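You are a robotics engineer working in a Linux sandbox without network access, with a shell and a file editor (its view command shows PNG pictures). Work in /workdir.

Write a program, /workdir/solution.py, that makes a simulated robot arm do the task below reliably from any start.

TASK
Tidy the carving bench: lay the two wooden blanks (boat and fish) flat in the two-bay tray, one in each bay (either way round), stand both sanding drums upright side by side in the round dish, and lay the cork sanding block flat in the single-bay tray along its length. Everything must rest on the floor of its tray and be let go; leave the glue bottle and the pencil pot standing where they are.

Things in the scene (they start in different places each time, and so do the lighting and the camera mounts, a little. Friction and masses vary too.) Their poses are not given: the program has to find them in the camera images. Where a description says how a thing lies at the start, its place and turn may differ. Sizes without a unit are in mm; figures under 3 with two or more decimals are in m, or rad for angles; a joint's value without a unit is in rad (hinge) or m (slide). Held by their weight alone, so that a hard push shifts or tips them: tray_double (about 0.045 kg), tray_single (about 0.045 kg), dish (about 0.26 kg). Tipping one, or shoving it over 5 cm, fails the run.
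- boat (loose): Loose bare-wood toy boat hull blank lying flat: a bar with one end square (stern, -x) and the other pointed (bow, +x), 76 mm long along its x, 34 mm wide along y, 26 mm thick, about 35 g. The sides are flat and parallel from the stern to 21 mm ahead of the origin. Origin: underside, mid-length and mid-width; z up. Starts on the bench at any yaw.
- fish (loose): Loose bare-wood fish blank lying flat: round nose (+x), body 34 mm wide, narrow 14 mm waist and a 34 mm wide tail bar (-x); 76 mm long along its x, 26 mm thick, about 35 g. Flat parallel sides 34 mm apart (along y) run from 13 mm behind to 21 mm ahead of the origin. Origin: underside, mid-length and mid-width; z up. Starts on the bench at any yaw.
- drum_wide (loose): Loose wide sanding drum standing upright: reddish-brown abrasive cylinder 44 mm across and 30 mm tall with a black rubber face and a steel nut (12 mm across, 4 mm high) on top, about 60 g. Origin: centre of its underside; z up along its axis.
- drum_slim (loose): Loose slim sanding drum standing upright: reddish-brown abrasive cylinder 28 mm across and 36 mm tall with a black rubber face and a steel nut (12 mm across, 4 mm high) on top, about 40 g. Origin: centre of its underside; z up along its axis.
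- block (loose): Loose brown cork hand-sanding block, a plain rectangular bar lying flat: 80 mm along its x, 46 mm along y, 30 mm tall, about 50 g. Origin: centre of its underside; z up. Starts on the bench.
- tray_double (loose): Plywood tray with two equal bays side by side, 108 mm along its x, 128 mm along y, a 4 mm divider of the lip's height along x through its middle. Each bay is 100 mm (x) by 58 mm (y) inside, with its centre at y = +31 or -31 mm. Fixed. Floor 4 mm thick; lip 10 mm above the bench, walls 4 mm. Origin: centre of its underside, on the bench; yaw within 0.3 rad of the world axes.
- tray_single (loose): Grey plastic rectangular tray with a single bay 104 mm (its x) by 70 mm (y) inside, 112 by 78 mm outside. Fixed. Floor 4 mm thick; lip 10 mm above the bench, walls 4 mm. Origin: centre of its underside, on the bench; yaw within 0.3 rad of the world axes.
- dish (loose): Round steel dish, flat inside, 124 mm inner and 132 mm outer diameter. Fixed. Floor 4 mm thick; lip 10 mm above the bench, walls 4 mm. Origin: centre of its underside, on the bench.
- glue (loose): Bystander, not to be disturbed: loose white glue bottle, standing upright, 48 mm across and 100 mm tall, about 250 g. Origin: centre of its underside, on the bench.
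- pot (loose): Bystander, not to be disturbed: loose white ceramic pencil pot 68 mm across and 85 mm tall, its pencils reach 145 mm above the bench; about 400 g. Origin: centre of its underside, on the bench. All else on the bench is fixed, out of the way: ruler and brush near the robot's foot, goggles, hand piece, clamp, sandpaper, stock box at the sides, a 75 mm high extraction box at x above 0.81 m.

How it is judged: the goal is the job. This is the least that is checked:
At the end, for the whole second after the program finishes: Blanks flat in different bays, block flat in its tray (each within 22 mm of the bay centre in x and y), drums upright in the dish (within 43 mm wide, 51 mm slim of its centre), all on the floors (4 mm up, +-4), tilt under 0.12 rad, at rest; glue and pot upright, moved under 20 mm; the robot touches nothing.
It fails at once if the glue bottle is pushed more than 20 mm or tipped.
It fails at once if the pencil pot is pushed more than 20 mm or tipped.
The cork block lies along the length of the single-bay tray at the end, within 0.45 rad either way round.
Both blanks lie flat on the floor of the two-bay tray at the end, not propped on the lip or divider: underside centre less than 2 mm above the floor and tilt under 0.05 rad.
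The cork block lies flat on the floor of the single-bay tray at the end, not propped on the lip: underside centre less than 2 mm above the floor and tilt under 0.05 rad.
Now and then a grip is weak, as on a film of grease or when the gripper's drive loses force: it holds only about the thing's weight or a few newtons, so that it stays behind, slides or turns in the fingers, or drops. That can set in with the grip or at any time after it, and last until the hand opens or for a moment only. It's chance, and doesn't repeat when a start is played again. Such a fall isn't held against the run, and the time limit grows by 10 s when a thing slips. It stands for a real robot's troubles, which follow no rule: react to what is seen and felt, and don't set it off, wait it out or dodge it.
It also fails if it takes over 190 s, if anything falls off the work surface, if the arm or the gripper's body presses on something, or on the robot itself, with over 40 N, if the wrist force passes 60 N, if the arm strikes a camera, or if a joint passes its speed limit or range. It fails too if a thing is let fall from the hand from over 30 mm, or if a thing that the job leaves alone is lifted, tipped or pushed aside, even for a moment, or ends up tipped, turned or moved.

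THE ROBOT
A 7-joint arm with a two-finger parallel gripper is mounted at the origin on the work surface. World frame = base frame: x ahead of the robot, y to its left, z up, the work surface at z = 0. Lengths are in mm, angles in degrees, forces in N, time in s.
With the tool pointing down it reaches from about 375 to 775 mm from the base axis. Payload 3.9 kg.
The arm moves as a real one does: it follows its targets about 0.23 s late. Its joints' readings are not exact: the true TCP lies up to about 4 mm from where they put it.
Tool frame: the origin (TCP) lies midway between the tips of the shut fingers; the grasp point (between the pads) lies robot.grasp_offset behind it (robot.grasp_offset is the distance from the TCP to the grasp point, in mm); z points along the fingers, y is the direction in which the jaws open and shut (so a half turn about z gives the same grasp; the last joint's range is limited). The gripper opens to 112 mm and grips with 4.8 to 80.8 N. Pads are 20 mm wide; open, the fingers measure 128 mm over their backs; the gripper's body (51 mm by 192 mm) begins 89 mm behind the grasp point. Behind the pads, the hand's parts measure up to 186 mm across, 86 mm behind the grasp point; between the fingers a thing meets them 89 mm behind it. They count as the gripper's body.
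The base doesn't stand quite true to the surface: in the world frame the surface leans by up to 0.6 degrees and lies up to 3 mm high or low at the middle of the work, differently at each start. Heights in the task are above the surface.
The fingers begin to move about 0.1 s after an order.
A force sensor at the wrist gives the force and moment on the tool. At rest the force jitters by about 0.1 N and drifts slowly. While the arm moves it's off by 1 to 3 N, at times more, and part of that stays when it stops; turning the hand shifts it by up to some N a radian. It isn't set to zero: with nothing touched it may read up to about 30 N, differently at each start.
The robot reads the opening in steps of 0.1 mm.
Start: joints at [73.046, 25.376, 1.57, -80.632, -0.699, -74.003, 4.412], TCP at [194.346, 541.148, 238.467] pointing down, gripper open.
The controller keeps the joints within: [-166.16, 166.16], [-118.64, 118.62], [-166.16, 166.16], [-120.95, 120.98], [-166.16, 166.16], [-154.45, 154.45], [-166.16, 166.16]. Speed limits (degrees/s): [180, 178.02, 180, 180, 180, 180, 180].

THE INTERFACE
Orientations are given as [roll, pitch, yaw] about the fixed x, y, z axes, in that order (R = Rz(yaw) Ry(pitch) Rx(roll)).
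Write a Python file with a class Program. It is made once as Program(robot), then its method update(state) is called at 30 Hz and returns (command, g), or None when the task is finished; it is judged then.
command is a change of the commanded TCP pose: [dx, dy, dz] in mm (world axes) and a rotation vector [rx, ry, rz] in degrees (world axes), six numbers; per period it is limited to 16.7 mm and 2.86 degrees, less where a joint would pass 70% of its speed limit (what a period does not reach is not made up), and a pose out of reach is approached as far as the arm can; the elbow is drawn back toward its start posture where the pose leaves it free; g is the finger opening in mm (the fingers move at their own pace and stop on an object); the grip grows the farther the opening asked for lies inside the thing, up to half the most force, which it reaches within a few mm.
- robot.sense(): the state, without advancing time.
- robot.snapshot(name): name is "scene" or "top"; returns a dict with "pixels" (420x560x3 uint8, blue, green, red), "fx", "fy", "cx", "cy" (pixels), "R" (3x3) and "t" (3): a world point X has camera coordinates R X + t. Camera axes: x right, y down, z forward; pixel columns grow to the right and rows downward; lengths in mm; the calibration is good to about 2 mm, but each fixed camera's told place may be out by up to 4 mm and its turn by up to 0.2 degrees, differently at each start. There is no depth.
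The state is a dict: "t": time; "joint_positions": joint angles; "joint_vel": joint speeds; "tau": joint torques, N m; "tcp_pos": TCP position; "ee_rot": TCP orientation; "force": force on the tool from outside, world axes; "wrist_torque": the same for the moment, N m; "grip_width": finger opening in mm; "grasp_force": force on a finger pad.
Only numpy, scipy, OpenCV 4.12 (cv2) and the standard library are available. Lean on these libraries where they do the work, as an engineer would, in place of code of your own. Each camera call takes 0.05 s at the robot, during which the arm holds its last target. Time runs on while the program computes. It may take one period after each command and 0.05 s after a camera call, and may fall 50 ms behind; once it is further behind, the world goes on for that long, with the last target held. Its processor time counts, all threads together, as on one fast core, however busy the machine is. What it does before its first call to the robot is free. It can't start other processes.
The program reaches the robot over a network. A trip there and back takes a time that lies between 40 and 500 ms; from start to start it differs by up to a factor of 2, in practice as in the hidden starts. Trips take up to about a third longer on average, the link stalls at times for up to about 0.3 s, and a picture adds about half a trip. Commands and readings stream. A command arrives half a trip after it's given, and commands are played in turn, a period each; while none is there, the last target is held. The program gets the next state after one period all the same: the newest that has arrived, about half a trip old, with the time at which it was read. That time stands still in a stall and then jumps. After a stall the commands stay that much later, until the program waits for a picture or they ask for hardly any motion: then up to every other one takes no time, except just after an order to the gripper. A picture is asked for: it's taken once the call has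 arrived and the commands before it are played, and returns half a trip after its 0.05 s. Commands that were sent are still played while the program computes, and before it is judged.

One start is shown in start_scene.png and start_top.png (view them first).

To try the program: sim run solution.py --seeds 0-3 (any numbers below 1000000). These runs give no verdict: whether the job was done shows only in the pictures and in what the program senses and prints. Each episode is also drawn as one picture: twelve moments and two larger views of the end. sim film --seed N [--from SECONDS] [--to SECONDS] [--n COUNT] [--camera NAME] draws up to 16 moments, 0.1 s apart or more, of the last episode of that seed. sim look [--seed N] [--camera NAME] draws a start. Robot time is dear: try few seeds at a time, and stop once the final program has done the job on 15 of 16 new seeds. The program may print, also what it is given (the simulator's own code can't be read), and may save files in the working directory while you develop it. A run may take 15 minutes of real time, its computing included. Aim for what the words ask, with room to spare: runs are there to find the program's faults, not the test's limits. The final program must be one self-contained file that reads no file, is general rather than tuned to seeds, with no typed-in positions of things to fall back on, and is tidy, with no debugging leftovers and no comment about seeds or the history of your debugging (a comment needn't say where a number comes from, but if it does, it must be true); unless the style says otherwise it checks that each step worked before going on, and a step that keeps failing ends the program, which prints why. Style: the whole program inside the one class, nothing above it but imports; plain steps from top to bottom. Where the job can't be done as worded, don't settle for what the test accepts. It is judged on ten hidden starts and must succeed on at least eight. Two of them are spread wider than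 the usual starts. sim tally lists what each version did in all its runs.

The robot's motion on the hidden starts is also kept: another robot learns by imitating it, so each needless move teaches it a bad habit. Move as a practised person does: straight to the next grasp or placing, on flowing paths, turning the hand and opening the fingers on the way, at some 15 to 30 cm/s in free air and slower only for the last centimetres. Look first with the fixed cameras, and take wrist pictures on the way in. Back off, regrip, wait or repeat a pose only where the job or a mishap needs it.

View /workdir/start_scene.png

View /workdir/start_top.png

```bash
cd /workdir; ls -la; sim --help; sim run --help; sim look --help; sim film --help; nproc; python3 -V
```

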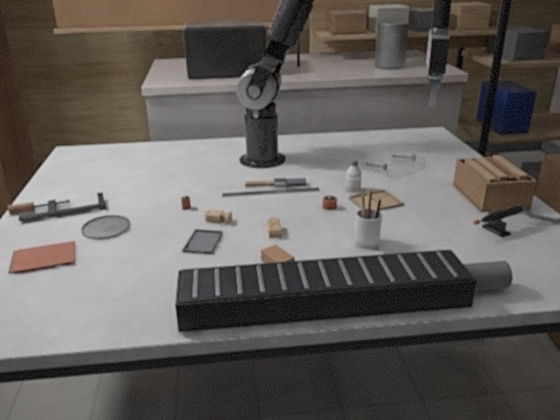

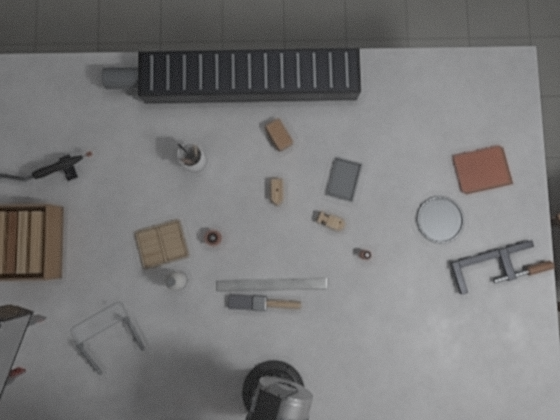

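```text
total 624
drwxr-xr-x  3 agent agent   4096 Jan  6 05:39 .
drwxr-xr-x 23 root  root    4096 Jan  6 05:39 ..
drwxr-xr-x  2 agent agent   4096 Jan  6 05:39 pics
-rw-r--r--  1 agent agent 331593 Jan  1  1970 start_scene.png
-rw-r--r--  1 agent agent 294329 Jan  1  1970 start_top.png
usage: sim [-h] {run,look,film,tally} ...

positional arguments:
  {run,look,film,tally}

options:
  -h, --help            show this help message and exit
usage: sim run [-h] [--seeds SEEDS] [--film] program

positional arguments:
  program

options:
  -h, --help     show this help message and exit
  --seeds SEEDS
  --film
usage: sim look [-h] [--seed SEED] [--camera CAMERA]

options:
  -h, --help       show this help message and exit
  --seed SEED
  --camera CAMERA
usage: sim film [-h] [--seed SEED] [--from START] [--to STOP] [--n N]
                [--camera CAMERA]

options:
  -h, --help       show this help message and exit
  --seed SEED
  --from START
  --to STOP
  --n N
  --camera CAMERA
4
Python 3.13.15
```

```bash
cd /workdir; mkdir -p dev data; cat > dev/cap.py <<'E'
import numpy as np, pickle, os, time
class Program:
    def __init__(s, robot):
        s.r=robot
    def update(s, st):
        d={'state':st,'top':[s.r.snapshot('top') for i in range(3)],'scene':[s.r.snapshot('scene') for i in range(3)]}
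        print(st, s.r.grasp_offset, s.r.sense()['t'], [a for a in dir(s.r) if a[0]!='_'])
        for n in('top','scene'):
            c=d[n][0]; print({k:v for k,v in c.items() if k!='pixels'}, -np.array(c['R']).T@c['t'])
        f='/workdir/data/c%d.pkl'%time.time_ns()
        pickle.dump(d,open(f,'wb')); print(f)
        return None
E
sim run dev/cap.py --seeds 0; sim look --seed 1; sim look --seed 1 --camera top; ls pics data
```

```text
seed 0: ran (3.53 s)
  peaks (forces smoothed over 0.04 s; joint_speed as a share of its limit): {'wrist_N': 0.02, 'joint_speed': 0.0}
  printed:
    {'t': 0.0, 'joint_positions': array([ 73.04637196,  25.41219146,   1.57492631, -80.67382695,
            -0.69335926, -74.00305446,   4.41191011]), 'joint_vel': array([-0.03841564, -0.02048845, -0.02834466, -0.03271954,  0.03022176,
            0.122545  , -0.00067863]), 'tau': array([-9.80039816e-02, -3.28753238e+01, -1.49119893e+00,  1.29681381e+01,
           -7.18483187e-01, -2.48834510e-02,  6.22750659e-02]), 'tcp_pos': array([194.17306913, 540.8364369 , 237.83029753]), 'ee_rot': array([-1.79996615e+02,  8.00321044e-02,  7.02490938e+01]), 'force': array([ 2.82453937,  5.15120008, -8.61055378]), 'wrist_torque': array([ 0.12592933, -0.16665541, -0.06017168]), 'grasp_force': 0.0, 'grip_width': 112.11} 11.5 2.1 ['PlanningError', 'grasp_offset', 'sense', 'snapshot']
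    {'fx': 458.8448113360245, 'fy': 458.8448113360245, 'cx': 277.47364617295887, 'cy': 203.9634038260783, 'R': array([[-0.00592702, -0.99997584, -0.0036328 ],
           [-0.99604715,  0.00622564, -0.08860763],
           [ 0.0886281 ,  0.00309326, -0.99605998]]), 't': array([ -14.71381387,  507.99133519, 1236.1716865 ])} [ 396.33656474  -21.69982777 1276.25960384]
    {'fx': 527.8042219351295, 'fy': 527.8042219351295, 'cx': 273.48218612825866, 'cy': 206.0152115178183, 'R': array([[ 0.11319425,  0.99351669,  0.01056688],
           [ 0.46420379, -0.04347899, -0.88466062],
           [-0.87846565,  0.10504368, -0.46611578]]), 't': array([ -54.91339957, -200.82744275, 1934.90468667])} [1799.1880495  -157.42390066  724.80574483]
    /workdir/data/c1799214615455135842.pkl
1 run
picture: /workdir/pics/look_1.png
picture: /workdir/pics/look_2.png
data:
c1799214615455135842.pkl

pics:
look_1.png
look_2.png
```

```bash
cd /workdir; sed -i '/print(st/d; /for n in/d; /c=d\[n\]/d' dev/cap.py; sed -i 's/print(f)/print(f,st["tcp_pos"],st["ee_rot"],s.r.sense()["t"])/' dev/cap.py; sim run dev/cap.py --seeds 1-23 | grep -E 'seed|pkl' | tee dev/cap.log; python3 -c "
import cv2;print(cv2.imread('pics/look_2.png').shape)"
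```

View /workdir/pics/look_2.png

```text
seed 1: ran (2.84 s)
    /workdir/data/c1799215866342055546.pkl [194.16635802 540.84054089 237.83566744] [-1.79996377e+02  7.94726838e-02  7.02498658e+01] 1.4667
seed 2: ran (2.96 s)
    /workdir/data/c1799215866643164674.pkl [194.17432193 540.83834954 237.83061975] [-1.79996738e+02  7.96220399e-02  7.02492411e+01] 1.5917
seed 3: ran (2.86 s)
    /workdir/data/c1799215866640635961.pkl [194.18536162 540.83564087 237.83238139] [-1.79996926e+02  7.95304166e-02  7.02480447e+01] 1.4833
seed 4: ran (2.76 s)
    /workdir/data/c1799215866654389941.pkl [194.16832721 540.83718915 237.83432141] [-1.79996487e+02  7.97691159e-02  7.02497304e+01] 1.375
seed 5: ran (2.98 s)
    /workdir/data/c1799215870256730139.pkl [194.17231555 540.84006992 237.83099942] [-1.79996519e+02  7.96760383e-02  7.02494906e+01] 1.6
seed 6: ran (2.98 s)
    /workdir/data/c1799215870678598078.pkl [194.16826463 540.83837401 237.83404712] [-1.79996528e+02  7.95961891e-02  7.02497247e+01] 1.6
seed 7: ran (2.85 s)
    /workdir/data/c1799215870614571802.pkl [194.17829832 540.83434107 237.82888487] [-1.79996780e+02  7.99919643e-02  7.02487327e+01] 1.4917
seed 8: ran (3.4 s)
    /workdir/data/c1799215870723045574.pkl [194.17318146 540.83962126 237.83512732] [-1.79996557e+02  7.93740002e-02  7.02491194e+01] 2.0083
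seed 9: ran (3.0 s)
    /workdir/data/c1799215874491881060.pkl [194.16779479 540.8417865  237.83777301] [-1.79996517e+02  7.92485670e-02  7.02498450e+01] 1.6167
seed 10: ran (3.38 s)
    /workdir/data/c1799215875151446463.pkl [194.16671062 540.84205349 237.83233331] [-1.79996340e+02  7.96875965e-02  7.02498877e+01] 1.9917
seed 11: ran (2.9 s)
    /workdir/data/c1799215874784446356.pkl [194.18014623 540.83411477 237.8353991 ] [-1.79996909e+02  7.95071678e-02  7.02485540e+01] 1.5083
seed 12: ran (2.73 s)
    /workdir/data/c1799215874759725189.pkl [194.18248081 540.83056229 237.83400376] [-1.79997008e+02  7.98480992e-02  7.02480943e+01] 1.3833
seed 13: ran (3.18 s)
    /workdir/data/c1799215878606679641.pkl [194.16792282 540.84175054 237.83403834] [-1.79996410e+02  7.95143961e-02  7.02497408e+01] 1.7917
seed 14: ran (3.52 s)
    /workdir/data/c1799215878707949472.pkl [194.18219405 540.83117842 237.83401986] [-1.79996817e+02  7.98030123e-02  7.02480941e+01] 2.1083
seed 15: ran (2.64 s)
    /workdir/data/c1799215878493037122.pkl [194.17682483 540.83716966 237.8308866 ] [-1.79996717e+02  7.96477975e-02  7.02489030e+01] 1.2667
seed 16: ran (2.67 s)
    /workdir/data/c1799215879052124945.pkl [194.17381562 540.83694994 237.83563386] [-1.79996653e+02  7.95418332e-02  7.02490848e+01] 1.3167
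seed 17: ran (3.3 s)
    /workdir/data/c1799215882684529048.pkl [194.17651144 540.83893925 237.82954057] [-1.79996684e+02  7.95985389e-02  7.02489459e+01] 1.8917
seed 18: ran (3.25 s)
    /workdir/data/c1799215882687012962.pkl [194.18480013 540.83467434 237.83463257] [-1.79997114e+02  7.93883431e-02  7.02482367e+01] 1.8667
seed 19: ran (3.33 s)
    /workdir/data/c1799215883072428276.pkl [194.18153024 540.83408756 237.83173488] [-1.79996878e+02  7.97295125e-02  7.02484190e+01] 1.9417
seed 20: ran (2.92 s)
    /workdir/data/c1799215882994693550.pkl [194.18447569 540.83243496 237.83741189] [-1.79997104e+02  7.94959992e-02  7.02483677e+01] 1.5333
seed 21: ran (2.82 s)
    /workdir/data/c1799215886188310849.pkl [194.16577031 540.83965586 237.83823736] [-1.79996342e+02  7.94133504e-02  7.02497920e+01] 1.45
seed 22: ran (3.1 s)
    /workdir/data/c1799215886206683186.pkl [194.17027221 540.83523496 237.83348599] [-1.79996680e+02  7.99508789e-02  7.02494552e+01] 1.725
seed 23: ran (2.68 s)
    /workdir/data/c1799215886176547431.pkl [194.18055763 540.83399379 237.8367868 ] [-1.79996908e+02  7.94594501e-02  7.02484893e+01] 1.325
(420, 560, 3)
```

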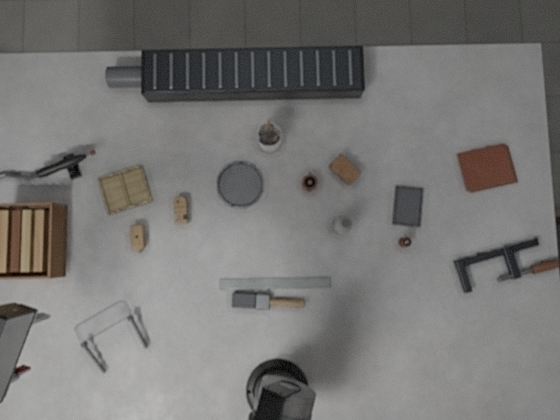

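```bash
cd /workdir; mv data/c1799214615455135842.pkl data/s0.pkl; python3 - <<'E'
import re,os
t=open('dev/cap.log').read()
for s,f in re.findall(r'seed (\d+).*?\n\s+(\S+pkl)',t): os.rename(f,'data/s%s.pkl'%s)
E
cat > dev/rect.py <<'E'
import numpy as np,cv2,pickle,sys
def rect(c,img,res=1.5,z=0):
    xs=np.arange(850,280,-res); ys=np.arange(600,-600,-res)
    X,Y=np.meshgrid(xs,ys,indexing='ij'); P=np.stack([X,Y,X*0+z],-1)@c['R'].T+c['t']
    return cv2.remap(img,(P[...,0]/P[...,2]*c['fx']+c['cx']).astype('f4'),(P[...,1]/P[...,2]*c['fy']+c['cy']).astype('f4'),cv2.INTER_CUBIC)
if __name__=='__main__':
  for k in range(3):
    o=[]
    for s in range(k*8,k*8+8):
        d=pickle.load(open(f'data/s{s}.pkl','rb')); c=d['top'][0]
        o.append(rect(c,c['pixels']))
    cv2.imwrite(f'pics/m{k}.png',np.vstack([np.hstack(o[i:i+2]) for i in range(0,8,2)]))
  d=pickle.load(open(f'data/s0.pkl','rb'))
  a=np.mean([c['pixels'] for c in d['top']],0).astype('u1');b=np.mean([c['pixels'] for c in d['scene']],0).astype('u1')
  print(np.std(d['top'][0]['pixels'].astype(float)-d['top'][1]['pixels'],axis=(0,1))/1.41,[c['pixels'].mean() for c in d['top']])
  cv2.imwrite('pics/z.png',np.vstack([cv2.resize(a[105:300,120:480],None,fx=5,fy=5,interpolation=cv2.INTER_CUBIC),cv2.resize(b[155:280,60:420],None,fx=5,fy=5,interpolation=cv2.INTER_CUBIC)]))
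E
python3 dev/rect.py
```

View /workdir/pics/m0.png

View /workdir/pics/m1.png

View /workdir/pics/m2.png

View /workdir/pics/z.png

```text
[2.18900914 2.19370747 2.19215315] [np.float64(122.22556547619048), np.float64(122.2286111111111), np.float64(122.22458049886622)]
```

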